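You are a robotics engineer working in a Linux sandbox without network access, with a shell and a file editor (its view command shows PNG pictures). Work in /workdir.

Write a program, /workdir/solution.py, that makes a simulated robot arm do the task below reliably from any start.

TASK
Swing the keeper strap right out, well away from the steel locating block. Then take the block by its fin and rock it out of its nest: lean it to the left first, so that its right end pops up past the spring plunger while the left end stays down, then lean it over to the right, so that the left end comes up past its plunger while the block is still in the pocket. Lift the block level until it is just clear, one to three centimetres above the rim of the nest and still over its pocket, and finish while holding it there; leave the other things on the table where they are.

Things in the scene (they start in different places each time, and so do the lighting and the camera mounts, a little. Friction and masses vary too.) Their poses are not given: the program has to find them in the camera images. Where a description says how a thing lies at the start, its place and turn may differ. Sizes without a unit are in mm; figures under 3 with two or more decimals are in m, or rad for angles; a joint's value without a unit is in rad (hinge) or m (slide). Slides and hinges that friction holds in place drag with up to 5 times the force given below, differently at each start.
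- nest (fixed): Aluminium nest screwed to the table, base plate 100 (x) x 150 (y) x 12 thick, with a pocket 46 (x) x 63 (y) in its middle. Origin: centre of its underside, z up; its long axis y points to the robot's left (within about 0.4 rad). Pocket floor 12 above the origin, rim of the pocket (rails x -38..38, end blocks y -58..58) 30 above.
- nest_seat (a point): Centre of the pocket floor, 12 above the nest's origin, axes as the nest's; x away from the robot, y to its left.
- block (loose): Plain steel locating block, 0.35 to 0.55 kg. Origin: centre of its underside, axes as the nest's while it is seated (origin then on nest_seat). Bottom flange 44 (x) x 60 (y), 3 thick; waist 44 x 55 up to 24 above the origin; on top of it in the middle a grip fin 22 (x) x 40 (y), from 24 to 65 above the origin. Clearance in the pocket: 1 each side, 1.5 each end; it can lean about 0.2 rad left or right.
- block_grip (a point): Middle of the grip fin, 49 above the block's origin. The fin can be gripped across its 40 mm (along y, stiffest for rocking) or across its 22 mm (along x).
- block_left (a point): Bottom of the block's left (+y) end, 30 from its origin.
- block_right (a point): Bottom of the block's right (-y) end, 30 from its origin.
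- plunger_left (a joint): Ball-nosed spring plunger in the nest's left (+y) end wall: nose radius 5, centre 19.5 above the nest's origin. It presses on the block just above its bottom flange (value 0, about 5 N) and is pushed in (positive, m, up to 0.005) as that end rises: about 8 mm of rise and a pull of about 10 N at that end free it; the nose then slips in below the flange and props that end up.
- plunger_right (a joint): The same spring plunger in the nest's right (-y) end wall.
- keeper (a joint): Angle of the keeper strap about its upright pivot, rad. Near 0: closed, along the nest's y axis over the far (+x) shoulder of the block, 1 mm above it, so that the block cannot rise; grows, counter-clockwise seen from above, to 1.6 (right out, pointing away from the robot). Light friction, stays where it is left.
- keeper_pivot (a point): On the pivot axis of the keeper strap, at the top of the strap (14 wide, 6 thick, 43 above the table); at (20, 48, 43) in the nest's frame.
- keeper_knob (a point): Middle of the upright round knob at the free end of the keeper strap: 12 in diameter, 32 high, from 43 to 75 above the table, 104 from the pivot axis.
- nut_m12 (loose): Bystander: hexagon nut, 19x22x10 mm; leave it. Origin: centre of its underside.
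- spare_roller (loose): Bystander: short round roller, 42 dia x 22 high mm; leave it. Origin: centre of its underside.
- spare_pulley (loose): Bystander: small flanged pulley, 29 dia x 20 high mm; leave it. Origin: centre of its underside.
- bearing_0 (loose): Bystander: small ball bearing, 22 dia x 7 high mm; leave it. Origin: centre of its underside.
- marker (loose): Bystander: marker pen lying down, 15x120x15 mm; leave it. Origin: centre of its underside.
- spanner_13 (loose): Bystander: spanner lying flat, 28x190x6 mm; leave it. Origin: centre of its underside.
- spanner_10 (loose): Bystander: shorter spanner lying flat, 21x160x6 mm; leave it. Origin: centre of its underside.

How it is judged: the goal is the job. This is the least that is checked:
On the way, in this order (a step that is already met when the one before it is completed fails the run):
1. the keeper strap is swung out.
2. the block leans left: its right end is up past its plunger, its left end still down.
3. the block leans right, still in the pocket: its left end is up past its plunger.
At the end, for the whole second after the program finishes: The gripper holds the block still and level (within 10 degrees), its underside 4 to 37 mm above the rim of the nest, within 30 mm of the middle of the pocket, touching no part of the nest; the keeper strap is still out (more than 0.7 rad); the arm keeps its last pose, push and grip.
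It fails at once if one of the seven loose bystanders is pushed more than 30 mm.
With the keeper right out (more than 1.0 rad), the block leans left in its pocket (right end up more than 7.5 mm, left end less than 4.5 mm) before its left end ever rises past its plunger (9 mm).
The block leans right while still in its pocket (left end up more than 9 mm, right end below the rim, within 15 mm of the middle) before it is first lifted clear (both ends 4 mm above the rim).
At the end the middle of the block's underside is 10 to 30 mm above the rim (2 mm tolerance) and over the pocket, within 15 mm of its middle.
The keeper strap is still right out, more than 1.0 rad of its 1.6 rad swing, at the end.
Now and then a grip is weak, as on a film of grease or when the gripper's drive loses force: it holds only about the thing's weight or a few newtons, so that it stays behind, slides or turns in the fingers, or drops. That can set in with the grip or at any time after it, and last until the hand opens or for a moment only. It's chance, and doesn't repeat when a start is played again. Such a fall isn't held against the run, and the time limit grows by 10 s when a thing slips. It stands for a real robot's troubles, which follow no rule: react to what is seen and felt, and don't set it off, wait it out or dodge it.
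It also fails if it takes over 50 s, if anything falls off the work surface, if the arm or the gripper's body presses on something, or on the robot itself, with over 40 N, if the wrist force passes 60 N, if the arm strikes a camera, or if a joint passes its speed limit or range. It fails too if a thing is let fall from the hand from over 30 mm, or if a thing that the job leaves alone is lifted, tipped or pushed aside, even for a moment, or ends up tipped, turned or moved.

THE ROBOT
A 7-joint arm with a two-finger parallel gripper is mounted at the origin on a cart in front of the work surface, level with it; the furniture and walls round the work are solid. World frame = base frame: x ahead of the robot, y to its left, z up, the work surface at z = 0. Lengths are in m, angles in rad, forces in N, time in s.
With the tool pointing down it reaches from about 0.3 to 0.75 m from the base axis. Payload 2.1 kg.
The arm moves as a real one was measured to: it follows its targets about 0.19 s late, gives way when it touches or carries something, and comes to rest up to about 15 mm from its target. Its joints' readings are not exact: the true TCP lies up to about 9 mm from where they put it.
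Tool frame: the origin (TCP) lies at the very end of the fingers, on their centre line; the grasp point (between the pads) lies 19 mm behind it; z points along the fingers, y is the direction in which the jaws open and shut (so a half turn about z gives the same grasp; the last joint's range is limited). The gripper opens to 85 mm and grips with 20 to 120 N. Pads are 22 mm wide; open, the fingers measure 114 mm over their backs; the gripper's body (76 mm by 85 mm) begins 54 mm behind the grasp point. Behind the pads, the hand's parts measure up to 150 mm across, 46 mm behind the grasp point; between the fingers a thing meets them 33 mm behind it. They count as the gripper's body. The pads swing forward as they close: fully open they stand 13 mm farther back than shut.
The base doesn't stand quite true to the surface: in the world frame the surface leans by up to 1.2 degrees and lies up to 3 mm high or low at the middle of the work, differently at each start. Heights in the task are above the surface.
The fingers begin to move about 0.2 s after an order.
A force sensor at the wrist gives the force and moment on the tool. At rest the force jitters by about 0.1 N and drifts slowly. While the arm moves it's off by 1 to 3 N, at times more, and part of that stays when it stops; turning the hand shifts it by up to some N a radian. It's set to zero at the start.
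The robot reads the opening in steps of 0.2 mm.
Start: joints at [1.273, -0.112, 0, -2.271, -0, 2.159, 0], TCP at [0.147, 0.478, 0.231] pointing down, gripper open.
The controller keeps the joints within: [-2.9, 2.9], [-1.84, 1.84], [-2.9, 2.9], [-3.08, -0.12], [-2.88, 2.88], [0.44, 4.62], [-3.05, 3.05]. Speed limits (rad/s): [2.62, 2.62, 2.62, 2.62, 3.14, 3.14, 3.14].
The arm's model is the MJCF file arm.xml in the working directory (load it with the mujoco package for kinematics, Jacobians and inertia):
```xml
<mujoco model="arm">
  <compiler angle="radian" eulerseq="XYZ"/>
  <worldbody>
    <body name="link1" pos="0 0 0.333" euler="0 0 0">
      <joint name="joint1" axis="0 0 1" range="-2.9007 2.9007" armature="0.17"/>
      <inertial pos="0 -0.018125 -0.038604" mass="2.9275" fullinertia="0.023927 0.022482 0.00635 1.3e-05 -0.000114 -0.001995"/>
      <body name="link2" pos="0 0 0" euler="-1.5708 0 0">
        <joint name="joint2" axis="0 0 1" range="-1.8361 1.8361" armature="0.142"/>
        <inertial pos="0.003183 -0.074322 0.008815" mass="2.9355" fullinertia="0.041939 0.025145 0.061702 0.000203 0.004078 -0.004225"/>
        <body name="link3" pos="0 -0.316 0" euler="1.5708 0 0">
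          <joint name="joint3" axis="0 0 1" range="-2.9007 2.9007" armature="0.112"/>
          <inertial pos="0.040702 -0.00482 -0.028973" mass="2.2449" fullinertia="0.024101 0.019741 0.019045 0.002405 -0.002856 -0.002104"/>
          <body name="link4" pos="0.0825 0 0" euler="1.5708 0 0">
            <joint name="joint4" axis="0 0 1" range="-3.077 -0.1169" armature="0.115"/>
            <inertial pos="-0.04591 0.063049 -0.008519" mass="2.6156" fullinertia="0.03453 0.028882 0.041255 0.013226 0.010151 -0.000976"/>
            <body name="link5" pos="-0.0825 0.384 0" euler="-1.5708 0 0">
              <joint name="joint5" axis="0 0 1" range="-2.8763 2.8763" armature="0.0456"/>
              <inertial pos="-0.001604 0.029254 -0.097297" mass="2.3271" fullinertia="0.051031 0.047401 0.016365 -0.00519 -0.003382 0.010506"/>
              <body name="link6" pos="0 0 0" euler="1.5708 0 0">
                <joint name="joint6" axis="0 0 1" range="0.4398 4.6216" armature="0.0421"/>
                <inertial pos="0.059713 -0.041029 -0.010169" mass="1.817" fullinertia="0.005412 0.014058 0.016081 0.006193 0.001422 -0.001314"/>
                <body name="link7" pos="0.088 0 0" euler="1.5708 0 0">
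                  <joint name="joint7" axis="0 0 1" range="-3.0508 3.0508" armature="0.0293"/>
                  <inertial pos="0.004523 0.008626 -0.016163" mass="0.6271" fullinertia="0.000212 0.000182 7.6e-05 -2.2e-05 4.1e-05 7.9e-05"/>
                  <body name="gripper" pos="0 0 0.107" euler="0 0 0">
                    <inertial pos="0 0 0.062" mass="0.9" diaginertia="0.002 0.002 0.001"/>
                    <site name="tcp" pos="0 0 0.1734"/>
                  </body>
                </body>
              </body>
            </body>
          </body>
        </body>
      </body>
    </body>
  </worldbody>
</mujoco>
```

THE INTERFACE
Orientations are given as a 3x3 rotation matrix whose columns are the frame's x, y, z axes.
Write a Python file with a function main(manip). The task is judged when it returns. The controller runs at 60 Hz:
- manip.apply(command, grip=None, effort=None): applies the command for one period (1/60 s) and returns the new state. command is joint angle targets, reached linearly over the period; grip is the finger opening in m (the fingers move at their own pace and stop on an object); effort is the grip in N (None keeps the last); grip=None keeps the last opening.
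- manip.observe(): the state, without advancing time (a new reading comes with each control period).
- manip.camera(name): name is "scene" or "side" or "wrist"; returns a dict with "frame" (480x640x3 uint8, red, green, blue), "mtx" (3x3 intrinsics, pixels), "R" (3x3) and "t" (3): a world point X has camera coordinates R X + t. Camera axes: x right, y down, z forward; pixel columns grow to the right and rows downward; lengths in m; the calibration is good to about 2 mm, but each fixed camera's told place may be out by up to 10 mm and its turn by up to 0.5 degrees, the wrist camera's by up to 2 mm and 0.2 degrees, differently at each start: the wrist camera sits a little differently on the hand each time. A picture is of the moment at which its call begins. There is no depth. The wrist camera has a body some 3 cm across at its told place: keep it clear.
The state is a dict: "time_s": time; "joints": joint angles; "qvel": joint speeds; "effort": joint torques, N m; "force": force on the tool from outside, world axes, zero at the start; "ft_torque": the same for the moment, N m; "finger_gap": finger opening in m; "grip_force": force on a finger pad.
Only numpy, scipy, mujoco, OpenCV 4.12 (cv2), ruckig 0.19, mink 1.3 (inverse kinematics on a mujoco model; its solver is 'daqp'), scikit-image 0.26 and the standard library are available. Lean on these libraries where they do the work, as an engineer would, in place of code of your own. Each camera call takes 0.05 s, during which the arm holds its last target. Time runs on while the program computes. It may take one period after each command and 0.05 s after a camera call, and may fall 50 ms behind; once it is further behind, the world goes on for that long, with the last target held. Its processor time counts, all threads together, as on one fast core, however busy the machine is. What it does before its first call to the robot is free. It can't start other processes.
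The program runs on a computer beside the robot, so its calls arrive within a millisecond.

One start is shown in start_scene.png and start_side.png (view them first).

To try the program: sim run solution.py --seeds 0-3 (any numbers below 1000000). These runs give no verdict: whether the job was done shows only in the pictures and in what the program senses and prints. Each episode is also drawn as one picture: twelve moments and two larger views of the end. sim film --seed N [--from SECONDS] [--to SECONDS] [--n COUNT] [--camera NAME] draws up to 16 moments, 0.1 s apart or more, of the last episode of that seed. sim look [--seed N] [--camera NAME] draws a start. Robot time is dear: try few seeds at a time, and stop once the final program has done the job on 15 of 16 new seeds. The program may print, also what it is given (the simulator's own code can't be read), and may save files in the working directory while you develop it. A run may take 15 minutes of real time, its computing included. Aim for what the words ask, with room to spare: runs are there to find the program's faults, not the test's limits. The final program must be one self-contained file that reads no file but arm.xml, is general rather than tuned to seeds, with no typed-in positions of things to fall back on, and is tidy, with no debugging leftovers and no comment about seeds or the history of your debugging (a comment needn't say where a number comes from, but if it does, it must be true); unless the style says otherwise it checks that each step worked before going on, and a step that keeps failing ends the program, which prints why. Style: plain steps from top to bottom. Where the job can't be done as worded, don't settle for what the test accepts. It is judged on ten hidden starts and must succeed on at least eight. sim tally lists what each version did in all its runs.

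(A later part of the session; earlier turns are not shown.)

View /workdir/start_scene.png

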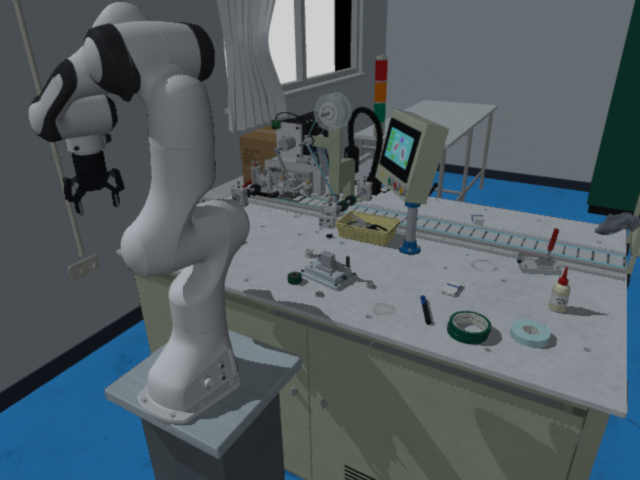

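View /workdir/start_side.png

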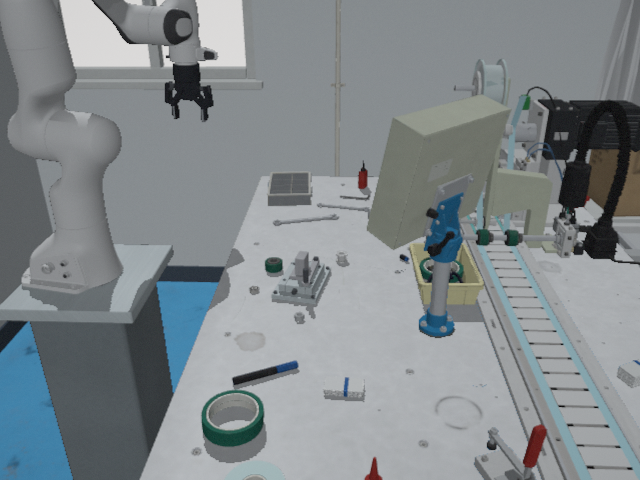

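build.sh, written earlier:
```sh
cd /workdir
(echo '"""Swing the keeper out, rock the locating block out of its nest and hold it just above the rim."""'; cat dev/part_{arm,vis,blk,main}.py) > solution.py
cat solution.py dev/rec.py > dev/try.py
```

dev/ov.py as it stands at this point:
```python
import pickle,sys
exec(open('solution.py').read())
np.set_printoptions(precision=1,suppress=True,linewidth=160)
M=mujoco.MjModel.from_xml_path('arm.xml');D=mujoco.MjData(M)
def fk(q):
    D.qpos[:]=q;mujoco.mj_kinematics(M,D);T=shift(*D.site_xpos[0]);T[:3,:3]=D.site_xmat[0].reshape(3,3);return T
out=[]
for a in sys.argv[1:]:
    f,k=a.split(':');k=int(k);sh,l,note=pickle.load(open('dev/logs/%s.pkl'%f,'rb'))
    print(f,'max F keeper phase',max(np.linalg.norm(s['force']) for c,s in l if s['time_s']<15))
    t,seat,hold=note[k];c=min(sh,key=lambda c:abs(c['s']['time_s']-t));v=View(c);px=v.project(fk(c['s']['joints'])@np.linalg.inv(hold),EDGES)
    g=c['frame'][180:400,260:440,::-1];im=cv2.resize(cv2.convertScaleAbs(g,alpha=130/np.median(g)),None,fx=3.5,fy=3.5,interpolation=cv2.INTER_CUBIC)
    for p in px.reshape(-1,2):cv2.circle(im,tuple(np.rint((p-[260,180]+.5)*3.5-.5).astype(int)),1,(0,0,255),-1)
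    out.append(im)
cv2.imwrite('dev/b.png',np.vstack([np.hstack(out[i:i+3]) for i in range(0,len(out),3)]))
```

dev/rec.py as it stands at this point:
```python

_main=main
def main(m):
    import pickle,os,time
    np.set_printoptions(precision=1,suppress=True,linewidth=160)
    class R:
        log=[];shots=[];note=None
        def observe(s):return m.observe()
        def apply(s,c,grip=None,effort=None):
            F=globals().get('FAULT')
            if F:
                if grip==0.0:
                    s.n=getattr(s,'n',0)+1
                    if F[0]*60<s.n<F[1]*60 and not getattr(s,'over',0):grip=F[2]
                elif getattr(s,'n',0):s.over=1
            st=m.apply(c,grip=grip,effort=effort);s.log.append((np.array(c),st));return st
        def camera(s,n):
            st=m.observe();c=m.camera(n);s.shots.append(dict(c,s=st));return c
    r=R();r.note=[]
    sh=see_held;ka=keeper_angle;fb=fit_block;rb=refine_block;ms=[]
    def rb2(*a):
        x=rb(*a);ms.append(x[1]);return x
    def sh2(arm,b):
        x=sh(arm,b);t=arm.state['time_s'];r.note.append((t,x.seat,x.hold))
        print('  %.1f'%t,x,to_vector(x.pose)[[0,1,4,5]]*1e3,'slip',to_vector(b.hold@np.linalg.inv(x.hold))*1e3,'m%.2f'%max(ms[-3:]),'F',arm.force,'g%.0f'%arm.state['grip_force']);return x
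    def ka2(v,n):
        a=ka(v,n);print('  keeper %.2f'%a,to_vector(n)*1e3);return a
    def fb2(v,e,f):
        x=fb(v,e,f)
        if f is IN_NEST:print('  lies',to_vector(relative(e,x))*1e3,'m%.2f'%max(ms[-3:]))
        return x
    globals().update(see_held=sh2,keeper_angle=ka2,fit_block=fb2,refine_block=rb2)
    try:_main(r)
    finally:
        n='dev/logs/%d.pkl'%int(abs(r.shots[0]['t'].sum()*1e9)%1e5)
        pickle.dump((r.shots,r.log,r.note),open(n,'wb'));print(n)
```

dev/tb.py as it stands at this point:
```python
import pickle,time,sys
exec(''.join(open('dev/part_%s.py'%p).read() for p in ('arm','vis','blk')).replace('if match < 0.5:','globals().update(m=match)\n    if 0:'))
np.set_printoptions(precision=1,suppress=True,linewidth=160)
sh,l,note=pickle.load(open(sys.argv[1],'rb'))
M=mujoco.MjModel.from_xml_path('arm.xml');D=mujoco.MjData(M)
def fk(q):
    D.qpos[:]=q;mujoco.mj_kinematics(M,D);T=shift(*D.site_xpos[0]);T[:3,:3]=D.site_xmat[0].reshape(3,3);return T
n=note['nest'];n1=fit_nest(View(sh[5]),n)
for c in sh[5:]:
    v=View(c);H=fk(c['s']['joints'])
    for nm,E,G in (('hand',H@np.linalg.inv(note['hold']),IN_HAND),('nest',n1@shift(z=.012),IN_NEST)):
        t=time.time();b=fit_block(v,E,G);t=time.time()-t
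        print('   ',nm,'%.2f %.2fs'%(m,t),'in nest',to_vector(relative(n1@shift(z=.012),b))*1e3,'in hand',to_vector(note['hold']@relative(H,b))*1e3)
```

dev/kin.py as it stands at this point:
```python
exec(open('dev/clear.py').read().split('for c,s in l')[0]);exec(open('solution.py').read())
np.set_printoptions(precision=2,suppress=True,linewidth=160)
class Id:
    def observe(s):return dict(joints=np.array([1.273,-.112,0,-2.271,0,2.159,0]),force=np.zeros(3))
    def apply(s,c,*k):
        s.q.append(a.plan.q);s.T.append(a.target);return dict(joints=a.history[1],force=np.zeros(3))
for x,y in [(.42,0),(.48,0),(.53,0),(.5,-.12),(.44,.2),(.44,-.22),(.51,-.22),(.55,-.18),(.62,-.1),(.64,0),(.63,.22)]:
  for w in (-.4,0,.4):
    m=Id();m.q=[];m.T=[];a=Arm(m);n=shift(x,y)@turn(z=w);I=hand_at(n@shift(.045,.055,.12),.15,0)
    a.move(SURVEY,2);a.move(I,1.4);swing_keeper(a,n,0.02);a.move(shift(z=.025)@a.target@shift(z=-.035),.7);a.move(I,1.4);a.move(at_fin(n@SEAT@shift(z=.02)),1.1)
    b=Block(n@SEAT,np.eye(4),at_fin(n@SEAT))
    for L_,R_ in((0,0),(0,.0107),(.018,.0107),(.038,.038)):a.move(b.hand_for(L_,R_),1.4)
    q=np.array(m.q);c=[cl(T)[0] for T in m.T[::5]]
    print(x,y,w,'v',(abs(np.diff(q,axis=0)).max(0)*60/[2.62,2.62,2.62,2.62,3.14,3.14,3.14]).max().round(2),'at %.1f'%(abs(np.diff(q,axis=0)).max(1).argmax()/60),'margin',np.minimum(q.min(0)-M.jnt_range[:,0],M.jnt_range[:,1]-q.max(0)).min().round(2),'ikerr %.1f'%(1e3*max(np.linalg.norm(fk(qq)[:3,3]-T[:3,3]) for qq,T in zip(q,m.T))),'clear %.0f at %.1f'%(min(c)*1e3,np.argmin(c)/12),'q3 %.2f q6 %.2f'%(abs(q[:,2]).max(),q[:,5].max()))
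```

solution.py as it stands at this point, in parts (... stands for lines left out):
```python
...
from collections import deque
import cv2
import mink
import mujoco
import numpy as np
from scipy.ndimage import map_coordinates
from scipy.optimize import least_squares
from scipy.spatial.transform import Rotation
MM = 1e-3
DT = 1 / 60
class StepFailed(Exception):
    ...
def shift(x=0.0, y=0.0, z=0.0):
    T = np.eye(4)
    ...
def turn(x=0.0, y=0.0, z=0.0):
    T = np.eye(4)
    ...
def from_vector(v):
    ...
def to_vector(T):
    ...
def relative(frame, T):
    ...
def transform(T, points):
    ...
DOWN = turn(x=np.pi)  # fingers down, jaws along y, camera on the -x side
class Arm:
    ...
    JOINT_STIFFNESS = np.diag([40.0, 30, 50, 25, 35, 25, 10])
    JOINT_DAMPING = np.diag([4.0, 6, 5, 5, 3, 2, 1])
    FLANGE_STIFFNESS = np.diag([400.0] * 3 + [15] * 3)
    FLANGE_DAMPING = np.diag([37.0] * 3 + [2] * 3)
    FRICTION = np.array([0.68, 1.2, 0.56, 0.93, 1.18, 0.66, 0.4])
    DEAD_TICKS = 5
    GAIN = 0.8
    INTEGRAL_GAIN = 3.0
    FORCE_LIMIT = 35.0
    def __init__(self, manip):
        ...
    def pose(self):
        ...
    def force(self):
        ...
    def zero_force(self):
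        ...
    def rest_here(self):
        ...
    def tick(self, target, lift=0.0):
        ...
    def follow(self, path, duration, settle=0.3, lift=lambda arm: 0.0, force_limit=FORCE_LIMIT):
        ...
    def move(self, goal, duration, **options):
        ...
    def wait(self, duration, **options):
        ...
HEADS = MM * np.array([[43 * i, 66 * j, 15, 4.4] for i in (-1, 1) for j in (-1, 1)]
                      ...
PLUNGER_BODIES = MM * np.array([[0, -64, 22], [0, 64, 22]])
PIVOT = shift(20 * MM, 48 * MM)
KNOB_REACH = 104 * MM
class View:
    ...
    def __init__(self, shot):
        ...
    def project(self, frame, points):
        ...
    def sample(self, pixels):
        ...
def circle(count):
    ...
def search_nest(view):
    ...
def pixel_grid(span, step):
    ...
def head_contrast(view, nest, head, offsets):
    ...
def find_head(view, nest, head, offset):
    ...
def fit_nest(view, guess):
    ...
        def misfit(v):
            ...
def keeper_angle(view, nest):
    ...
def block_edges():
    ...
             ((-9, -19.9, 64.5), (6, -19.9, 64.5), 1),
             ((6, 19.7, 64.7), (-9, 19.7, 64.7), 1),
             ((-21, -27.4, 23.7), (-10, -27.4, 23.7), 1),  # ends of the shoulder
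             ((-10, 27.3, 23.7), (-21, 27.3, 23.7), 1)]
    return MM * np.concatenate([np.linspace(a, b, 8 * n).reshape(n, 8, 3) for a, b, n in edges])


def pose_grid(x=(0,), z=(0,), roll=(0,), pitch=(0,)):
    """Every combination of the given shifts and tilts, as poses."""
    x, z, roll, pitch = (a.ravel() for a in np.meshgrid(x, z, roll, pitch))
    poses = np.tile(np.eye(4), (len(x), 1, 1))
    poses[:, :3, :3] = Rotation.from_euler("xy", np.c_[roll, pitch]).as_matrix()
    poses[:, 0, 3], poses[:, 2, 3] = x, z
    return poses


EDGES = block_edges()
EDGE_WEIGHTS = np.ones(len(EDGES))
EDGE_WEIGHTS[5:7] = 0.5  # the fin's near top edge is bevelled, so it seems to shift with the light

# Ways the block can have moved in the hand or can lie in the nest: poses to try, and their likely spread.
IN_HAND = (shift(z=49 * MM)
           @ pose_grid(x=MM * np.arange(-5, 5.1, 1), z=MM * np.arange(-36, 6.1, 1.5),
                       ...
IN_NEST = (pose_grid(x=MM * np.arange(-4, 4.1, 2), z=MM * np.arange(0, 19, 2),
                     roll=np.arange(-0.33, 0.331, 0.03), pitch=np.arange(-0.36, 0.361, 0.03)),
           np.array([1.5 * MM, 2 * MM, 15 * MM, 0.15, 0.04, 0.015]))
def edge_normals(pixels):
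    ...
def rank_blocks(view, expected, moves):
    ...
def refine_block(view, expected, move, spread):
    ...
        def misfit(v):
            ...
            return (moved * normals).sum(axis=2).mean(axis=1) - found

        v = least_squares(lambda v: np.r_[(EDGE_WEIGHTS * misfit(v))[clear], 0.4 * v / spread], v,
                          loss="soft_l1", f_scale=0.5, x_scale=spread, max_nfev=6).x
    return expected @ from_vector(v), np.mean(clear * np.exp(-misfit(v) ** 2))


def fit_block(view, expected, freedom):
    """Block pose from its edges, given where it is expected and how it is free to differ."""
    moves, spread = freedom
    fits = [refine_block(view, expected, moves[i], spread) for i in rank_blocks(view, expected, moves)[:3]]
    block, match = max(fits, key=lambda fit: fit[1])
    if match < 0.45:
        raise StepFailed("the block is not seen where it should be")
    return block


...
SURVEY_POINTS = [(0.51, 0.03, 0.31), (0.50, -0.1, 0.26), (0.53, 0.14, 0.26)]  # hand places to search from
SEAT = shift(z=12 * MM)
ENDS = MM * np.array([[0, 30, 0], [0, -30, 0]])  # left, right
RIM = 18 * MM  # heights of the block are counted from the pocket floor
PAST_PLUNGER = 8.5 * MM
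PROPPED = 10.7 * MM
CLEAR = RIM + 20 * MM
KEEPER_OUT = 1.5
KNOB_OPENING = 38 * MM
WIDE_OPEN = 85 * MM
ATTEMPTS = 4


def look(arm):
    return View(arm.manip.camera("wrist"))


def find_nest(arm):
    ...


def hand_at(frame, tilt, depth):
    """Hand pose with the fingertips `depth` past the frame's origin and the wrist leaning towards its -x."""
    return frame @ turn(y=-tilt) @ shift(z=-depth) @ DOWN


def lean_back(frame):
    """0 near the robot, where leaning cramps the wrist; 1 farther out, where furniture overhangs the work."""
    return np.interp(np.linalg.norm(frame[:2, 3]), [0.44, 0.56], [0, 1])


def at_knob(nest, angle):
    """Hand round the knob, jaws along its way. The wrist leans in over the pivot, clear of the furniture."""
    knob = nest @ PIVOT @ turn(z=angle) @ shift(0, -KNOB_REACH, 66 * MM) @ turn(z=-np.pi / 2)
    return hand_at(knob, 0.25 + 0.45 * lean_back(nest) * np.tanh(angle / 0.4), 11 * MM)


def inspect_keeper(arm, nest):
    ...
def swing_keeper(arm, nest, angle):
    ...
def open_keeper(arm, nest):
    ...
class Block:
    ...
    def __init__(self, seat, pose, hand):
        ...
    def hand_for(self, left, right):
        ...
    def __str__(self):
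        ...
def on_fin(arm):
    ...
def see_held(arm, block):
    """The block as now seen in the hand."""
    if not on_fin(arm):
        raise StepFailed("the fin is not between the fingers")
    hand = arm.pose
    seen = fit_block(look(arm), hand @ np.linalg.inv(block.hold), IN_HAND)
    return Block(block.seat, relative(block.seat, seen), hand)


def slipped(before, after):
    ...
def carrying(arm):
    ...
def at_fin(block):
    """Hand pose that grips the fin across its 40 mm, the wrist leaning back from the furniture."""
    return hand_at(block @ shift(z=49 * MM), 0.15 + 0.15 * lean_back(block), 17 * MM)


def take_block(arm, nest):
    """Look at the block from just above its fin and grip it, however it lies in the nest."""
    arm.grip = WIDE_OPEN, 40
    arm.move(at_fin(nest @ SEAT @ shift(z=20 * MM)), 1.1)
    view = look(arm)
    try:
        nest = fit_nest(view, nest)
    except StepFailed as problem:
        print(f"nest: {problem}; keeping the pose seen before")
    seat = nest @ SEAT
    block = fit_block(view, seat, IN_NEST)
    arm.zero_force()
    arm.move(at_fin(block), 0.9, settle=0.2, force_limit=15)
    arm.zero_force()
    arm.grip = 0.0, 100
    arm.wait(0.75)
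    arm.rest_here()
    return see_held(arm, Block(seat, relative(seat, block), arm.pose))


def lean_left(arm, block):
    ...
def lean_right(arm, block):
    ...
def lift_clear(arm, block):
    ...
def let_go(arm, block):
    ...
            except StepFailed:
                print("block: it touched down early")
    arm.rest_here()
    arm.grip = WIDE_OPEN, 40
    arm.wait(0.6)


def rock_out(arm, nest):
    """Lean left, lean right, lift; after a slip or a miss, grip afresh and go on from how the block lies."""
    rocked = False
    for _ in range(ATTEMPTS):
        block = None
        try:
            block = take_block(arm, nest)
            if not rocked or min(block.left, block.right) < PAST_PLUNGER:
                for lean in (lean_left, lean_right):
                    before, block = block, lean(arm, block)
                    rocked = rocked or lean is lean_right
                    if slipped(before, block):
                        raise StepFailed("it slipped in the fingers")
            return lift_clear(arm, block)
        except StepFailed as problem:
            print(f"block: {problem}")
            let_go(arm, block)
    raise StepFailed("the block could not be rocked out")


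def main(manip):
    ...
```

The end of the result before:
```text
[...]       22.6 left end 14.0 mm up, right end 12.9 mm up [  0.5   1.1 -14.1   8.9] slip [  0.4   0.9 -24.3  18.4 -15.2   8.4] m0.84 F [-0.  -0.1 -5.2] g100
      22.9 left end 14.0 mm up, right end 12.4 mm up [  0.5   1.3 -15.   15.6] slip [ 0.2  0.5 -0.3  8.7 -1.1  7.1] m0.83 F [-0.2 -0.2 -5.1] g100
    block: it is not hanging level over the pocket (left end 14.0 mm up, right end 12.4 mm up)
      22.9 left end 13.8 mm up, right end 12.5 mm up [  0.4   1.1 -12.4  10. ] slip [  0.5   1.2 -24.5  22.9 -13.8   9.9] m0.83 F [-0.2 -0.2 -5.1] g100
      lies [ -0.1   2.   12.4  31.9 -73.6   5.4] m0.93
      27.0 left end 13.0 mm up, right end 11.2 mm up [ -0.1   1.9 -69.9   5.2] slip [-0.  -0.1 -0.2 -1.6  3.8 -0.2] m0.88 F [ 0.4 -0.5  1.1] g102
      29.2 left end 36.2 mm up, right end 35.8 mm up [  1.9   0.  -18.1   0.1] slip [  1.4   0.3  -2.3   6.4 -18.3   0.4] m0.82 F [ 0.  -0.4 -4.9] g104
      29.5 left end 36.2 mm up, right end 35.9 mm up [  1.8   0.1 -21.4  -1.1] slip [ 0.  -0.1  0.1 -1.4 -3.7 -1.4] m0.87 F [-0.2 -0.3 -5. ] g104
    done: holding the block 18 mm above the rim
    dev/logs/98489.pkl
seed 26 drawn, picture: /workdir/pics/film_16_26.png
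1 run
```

```bash
cd /workdir && python - <<'E'
import pickle,cv2,numpy as np
a=[]
for f,ks in (('4449',range(4,17)),('4079',(8,10,11,12,13))):
    sh,l,n=pickle.load(open('dev/logs/%s.pkl'%f,'rb'))
    for k in ks:
        if k>=len(sh):continue
        g=sh[k]['frame'][150:400,230:450,::-1];im=cv2.resize(cv2.convertScaleAbs(g,alpha=130/np.median(g)),None,fx=1.5,fy=1.5,interpolation=cv2.INTER_CUBIC);cv2.putText(im,'%s %.1f'%(f,sh[k]['s']['time_s']),(3,16),0,.6,(0,0,255),2);a.append(im)
while len(a)%6:a.append(a[0]*0)
cv2.imwrite('dev/b.png',np.vstack([np.hstack(a[i:i+6]) for i in range(0,len(a),6)]))
E
python dev/ov.py 4449:0 4449:1 4449:2 4079:0 4079:1 4079:8; cp dev/b.png dev/c.png; python - <<'E'
import pickle,cv2,numpy as np
a=[]
for f,ks in (('4449',range(4,17)),('4079',(8,10,11,12,13))):
    sh,l,n=pickle.load(open('/workdir/dev/logs/%s.pkl'%f,'rb'))
    for k in ks:
        if k>=len(sh):continue
        g=sh[k]['frame'][150:400,230:450,::-1];im=cv2.resize(cv2.convertScaleAbs(g,alpha=130/np.median(g)),None,fx=1.5,fy=1.5,interpolation=cv2.INTER_CUBIC);cv2.putText(im,'%s %.1f'%(f,sh[k]['s']['time_s']),(3,16),0,.6,(0,0,255),2);a.append(im)
while len(a)%6:a.append(a[0]*0)
cv2.imwrite('/workdir/dev/b.png',np.vstack([np.hstack(a[i:i+6]) for i in range(0,len(a),6)]))
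E
```

View /workdir/dev/b.png

View /workdir/dev/c.png

```text
4449 max F keeper phase 3.670754114510126
4449 max F keeper phase 3.670754114510126
4449 max F keeper phase 3.670754114510126
4079 max F keeper phase 3.9674493502684656
4079 max F keeper phase 3.9674493502684656
4079 max F keeper phase 3.9674493502684656
```

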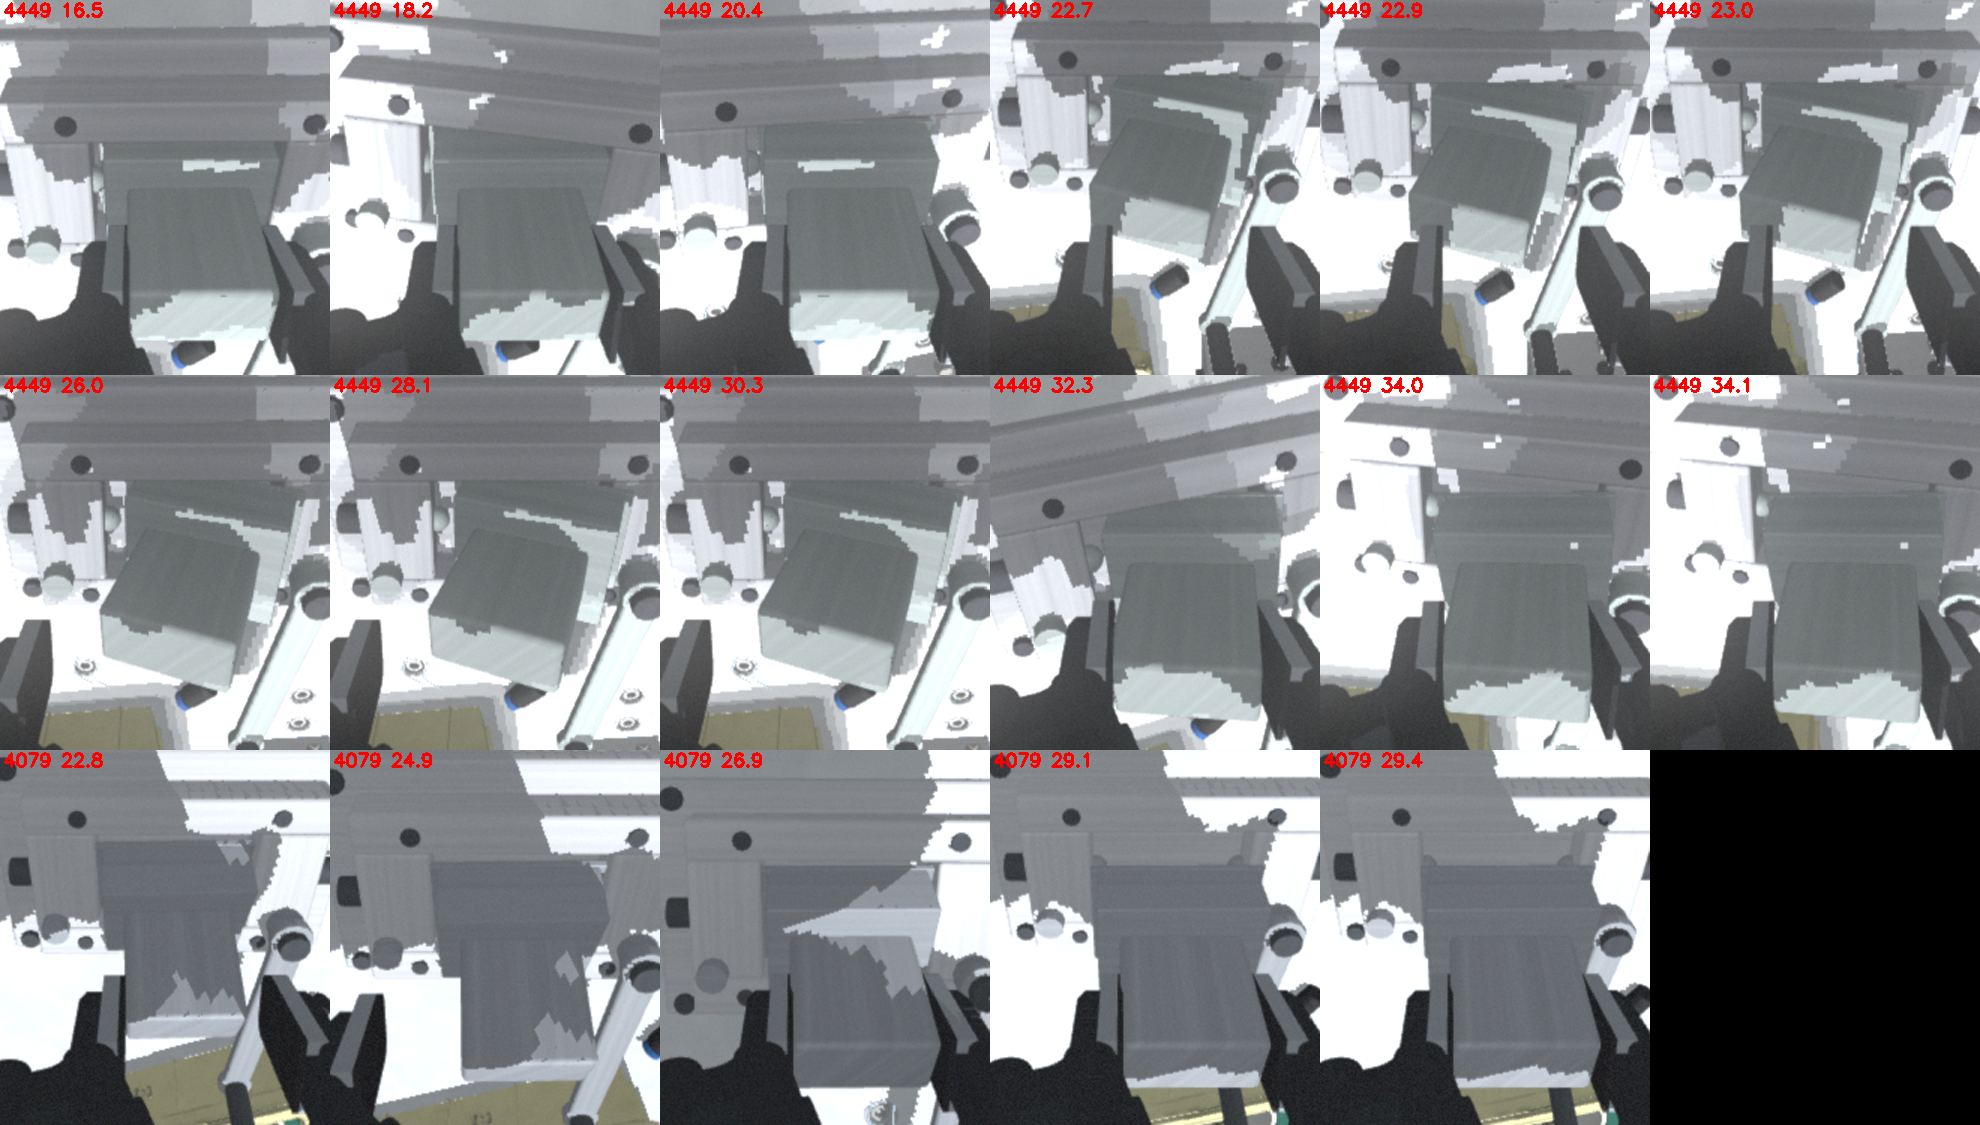

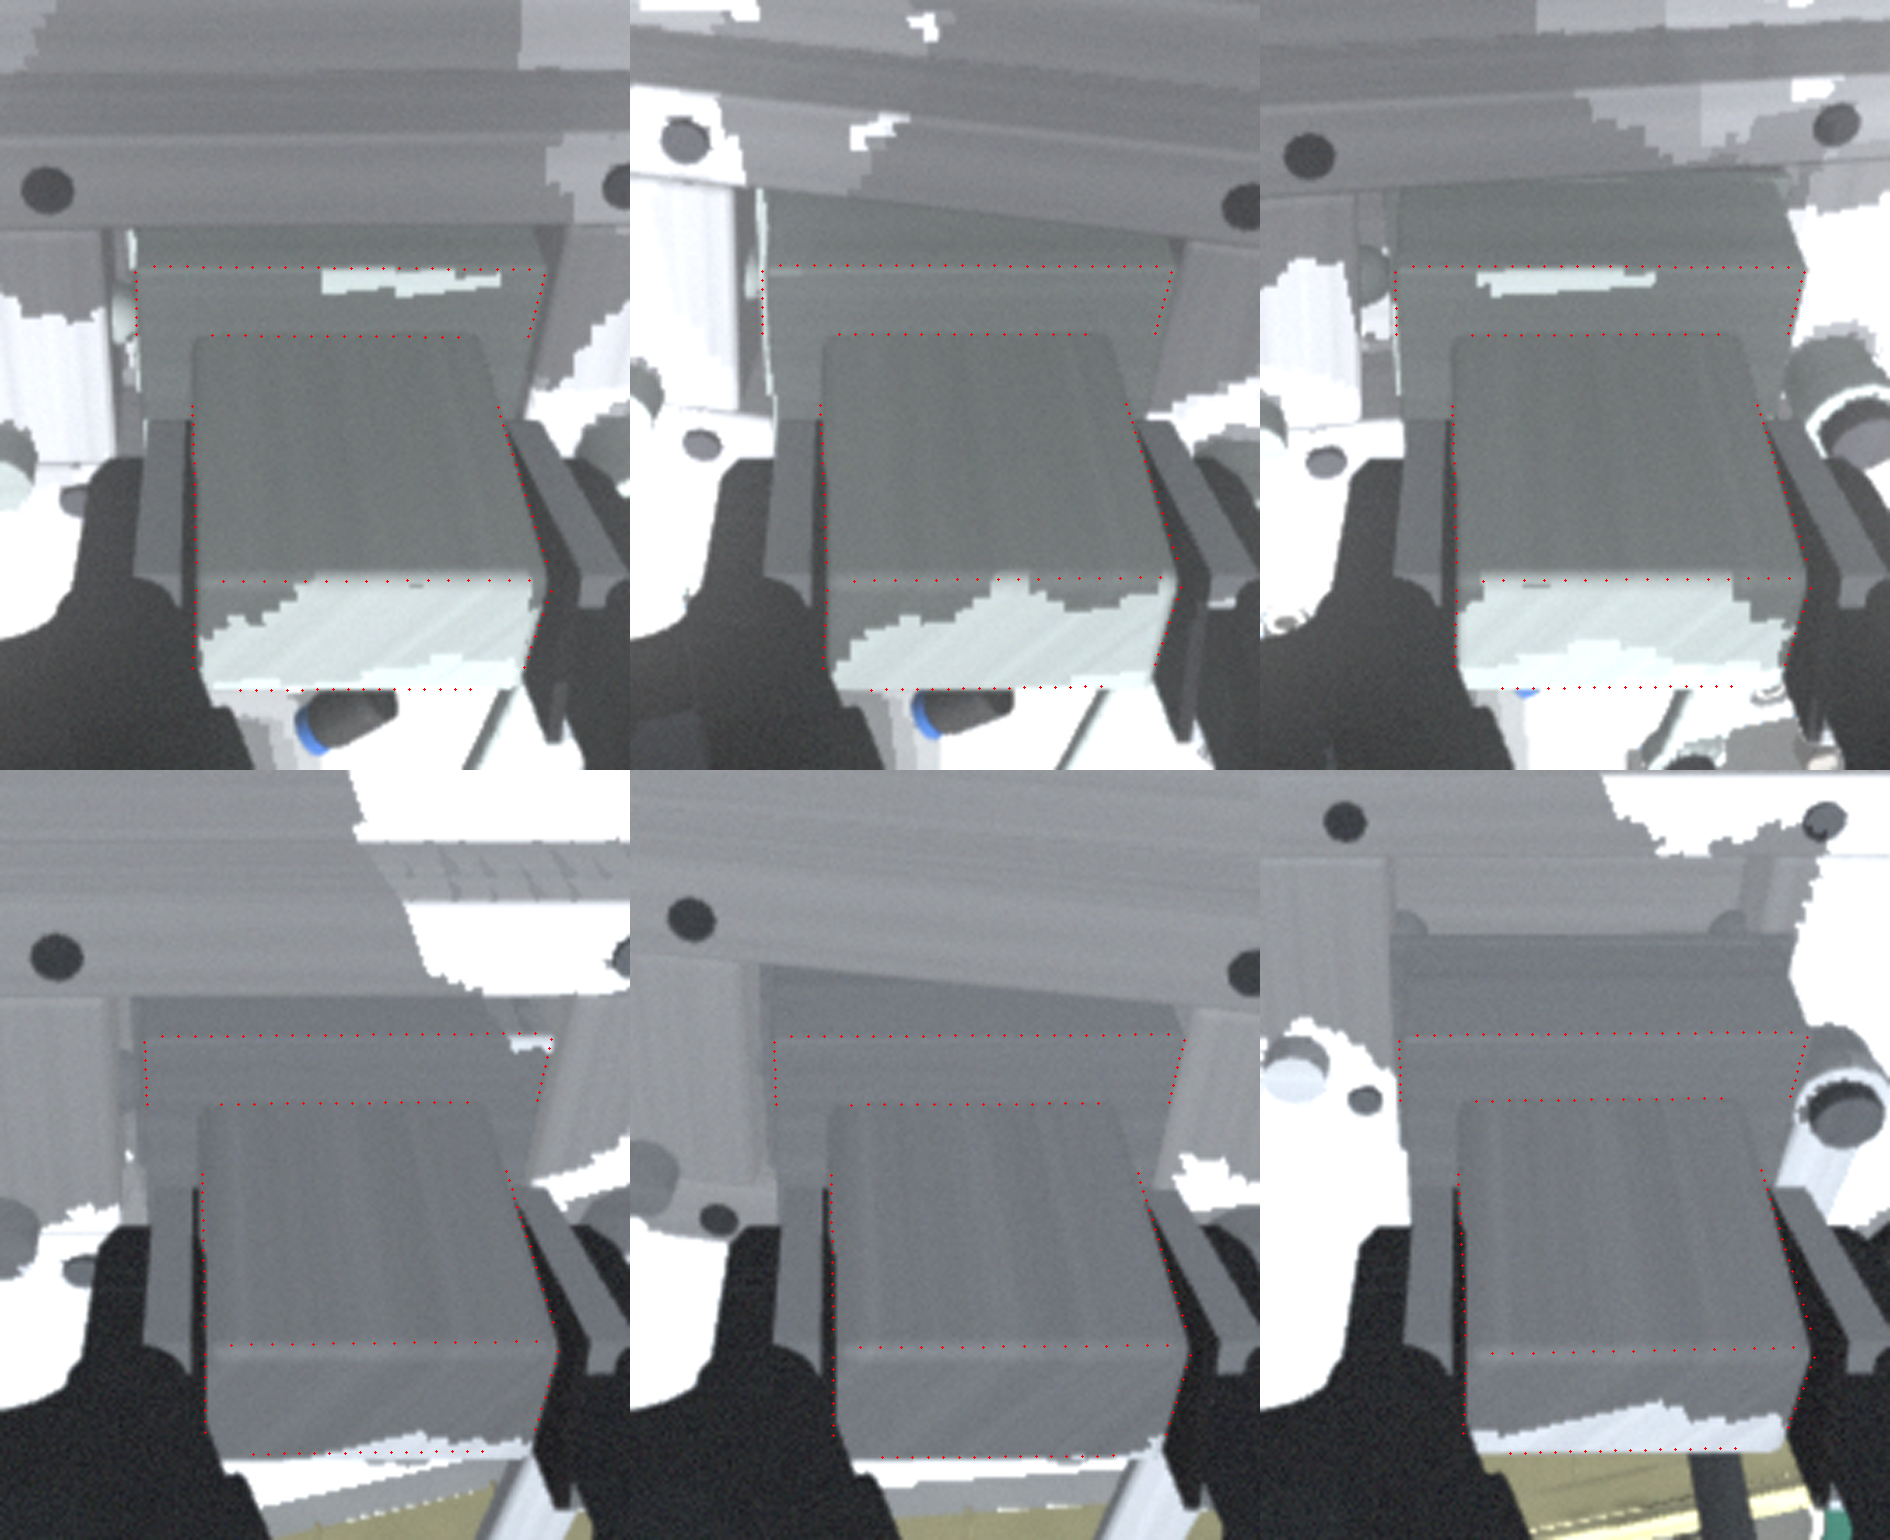

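```bash
cd /workdir && python - <<'E'
def sub(f,*ps):
    s=open(f).read()
    for a,b in ps:assert a in s,a;s=s.replace(a,b)
    open(f,'w').write(s)
s=open('dev/part_blk.py').read()
s=s[:s.index('def fit_block')]+'''def best_block(view, expected, moves, spread):
    fits = [refine_block(view, expected, moves[i], spread) for i in rank_blocks(view, expected, moves)[:3]]
    return max(fits, key=lambda fit: fit[1])


def search_fallen_block(view, seat):
    """Widely scattered trial poses, bred towards the picture, for a block that lies askew on the nest."""
    random = np.random.default_rng(0)
    spread = np.array([4 * MM, 4 * MM, 6 * MM, 0.18, 0.2, 0.14])
    trials = [0, 0, 13 * MM, 0, 0, 0] + spread * random.standard_normal((30000, 6))
    for keep, scatter in ((1000, 0.3), (400, 0.2), (100, 0.12), (30, 0.06)):
        parents = trials[rank_blocks(view, seat, from_vectors(trials))[:keep]]
        trials = np.repeat(parents, 15000 // keep, axis=0)
        trials += scatter * spread * random.standard_normal(trials.shape)
    return best_block(view, seat, from_vectors(trials), 2 * spread)


def find_block(view, expected, held):
    """Block pose from its edges, near where the hand should be holding it or else lying in the nest."""
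    block, match = best_block(view, expected, *(IN_HAND if held else IN_NEST))
    if not held and match < 0.7:
        block, match = max((block, match), search_fallen_block(view, expected), key=lambda fit: fit[1])
    if match < 0.45:
        raise StepFailed("the block is not seen where it should be")
    return block
'''
a=s.index('def pose_grid');b=s.index('EDGES = block')
s=s[:a]+'''def from_vectors(vectors):
    poses = np.tile(np.eye(4), (len(vectors), 1, 1))
    poses[:, :3, :3] = Rotation.from_rotvec(vectors[:, 3:]).as_matrix()
    poses[:, :3, 3] = vectors[:, :3]
    return poses


def pose_grid(x, z, roll, pitch):
    """Every combination of the given shifts and tilts, as poses."""
    return from_vectors(np.stack(np.meshgrid(x, 0, z, roll, pitch, 0), -1).reshape(-1, 6))


'''+s[b:]
open('dev/part_blk.py','w').write(s)
s=open('dev/part_main.py').read()
lb=s[s.index('def lean_back'):s.index('def at_knob')]
ro=s[s.index('def rock_out'):s.index('def main')]
sub('dev/part_main.py',(lb,'''def lean_back(frame):
    """How much to lean the wrist back, 0..1: fully at the far right, where a panel overhangs the bench."""
    x, y = frame[:2, 3]
    return np.interp(x - 0.75 * y, [0.56, 0.67], [0, 1])


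'''),('0.15 + 0.15 * lean_back(block)','0.05 + 0.25 * lean_back(block) ** 3'),
("fit_block(look(arm), hand @ np.linalg.inv(block.hold), IN_HAND)","find_block(look(arm), hand @ np.linalg.inv(block.hold), held=True)"),
("fit_block(view, seat, IN_NEST)","find_block(view, seat, held=False)"),
("ATTEMPTS = 4","ATTEMPTS = 5"),
(ro,'''def leans_needed(block, done):
    """A lean that was done is not repeated unless the block has dropped back behind its plungers."""
    if lean_right in done and max(block.left, block.right) > PAST_PLUNGER:
        return []
    if lean_left in done and block.right > PAST_PLUNGER:
        return [lean_right]
    return [lean_left, lean_right]


def rock_out(arm, nest):
    """Lean left, lean right, lift; after a slip or a miss, grip afresh and go on from how the block lies."""
    done = set()
    for _ in range(ATTEMPTS):
        block = None
        try:
            block = take_block(arm, nest)
            for lean in leans_needed(block, done):
                before, block = block, lean(arm, block)
                done.add(lean)
                if slipped(before, block):
                    raise StepFailed("it slipped in the fingers")
            return lift_clear(arm, block)
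        except StepFailed as problem:
            print(f"block: {problem}")
            let_go(arm, block)
    raise StepFailed("the block could not be rocked out")


'''))
sub('dev/rec.py',('fb=fit_block','fb=find_block'),('fit_block=fb2','find_block=fb2'),('def fb2(v,e,f)','def fb2(v,e,held)'),('fb(v,e,f)','fb(v,e,held)'),('if f is IN_NEST','if not held'))
E
bash dev/build.sh; sed -i 's/(.48,0),(.53,0),/(.57,0),(.58,-.07),(.48,-.2),/' dev/kin.py; python dev/kin.py | cut -c1-75 &
cd /workdir; cat > dev/tf.py <<'E'
import pickle,time
exec(open('solution.py').read())
np.set_printoptions(precision=1,suppress=True,linewidth=160);out=[]
for f,k in [('logs/4449',10),('logs/4449',11),('logs/4449',12),('logs/4079',10),('old/57078',10),('logs/4079',3)]:
    sh,l,note=pickle.load(open('dev/%s.pkl'%f,'rb'));c=sh[k];v=View(c);seat=note[0][1]
    b0,m0=best_block(v,seat,*IN_NEST);t=time.time();b,m=search_fallen_block(v,seat);print(f,to_vector(relative(seat,b0))*1e3,'%.2f'%m0,to_vector(relative(seat,b))*1e3,'%.2f %.2fs'%(m,time.time()-t))
    px=v.project(b,EDGES);g=c['frame'][170:390,260:440,::-1];im=cv2.resize(cv2.convertScaleAbs(g,alpha=130/np.median(g)),None,fx=3,fy=3,interpolation=cv2.INTER_CUBIC)
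    for p in px.reshape(-1,2):cv2.circle(im,tuple(np.rint((p-[260,170]+.5)*3-.5).astype(int)),1,(0,0,255),-1)
    out.append(im)
cv2.imwrite('dev/b.png',np.vstack([np.hstack(out[i:i+3]) for i in range(0,len(out),3)]))
E
python dev/tf.py; wait
```

View /workdir/dev/b.png

```text
logs/4449 [  1.    1.    4.6 186.3  89.8 -20.2] 0.38 [  2.1   7.8   9.6 302.6  -6.7 -75.6] 0.67 0.31s
logs/4449 [   0.9   -0.9    5.9  161.2   41.1 -121. ] 0.53 [ -0.2   8.2   9.3 309.   57.6 -64.5] 0.58 0.35s
logs/4449 [  0.8   1.1   4.3 190.1  99.6 -16.1] 0.39 [ -1.    7.8   9.3 303.6  75.7 -79.2] 0.67 0.33s
logs/4079 [  0.1  -1.3  12.8  -6.5 305.1   2.6] 0.59 [ -2.6  -1.5  14.2 -11.2 360.4  17.3] 0.53 0.39s
old/57078 [   1.8   -0.6    3.4 -229.9   25.5    4.6] 0.67 [   1.1   -7.7   11.6 -329.2  -23.6   -8.2] 0.76 0.35s
logs/4079 [ 0.3  0.8 -0.1 16.8  0.9 11.2] 0.83 [ 0.6  1.3 -0.7 22.4 -1.7 29.1] 0.82 0.42s
Traceback (most recent call last):
  File "/workdir/dev/kin.py", line 1, in <module>
    exec(open('dev/clear.py').read().split('for c,s in l')[0]);exec(open('solution.py').read())
    ~~~~^^^^^^^^^^^^^^^^^^^^^^^^^^^^^^^^^^^^^^^^^^^^^^^^^^^^^^
  File "<string>", line 2, in <module>
  File "<string>", line 4, in <module>
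FileNotFoundError: [Errno 2] No such file or directory: 'dev/logs/60305.pkl'
```

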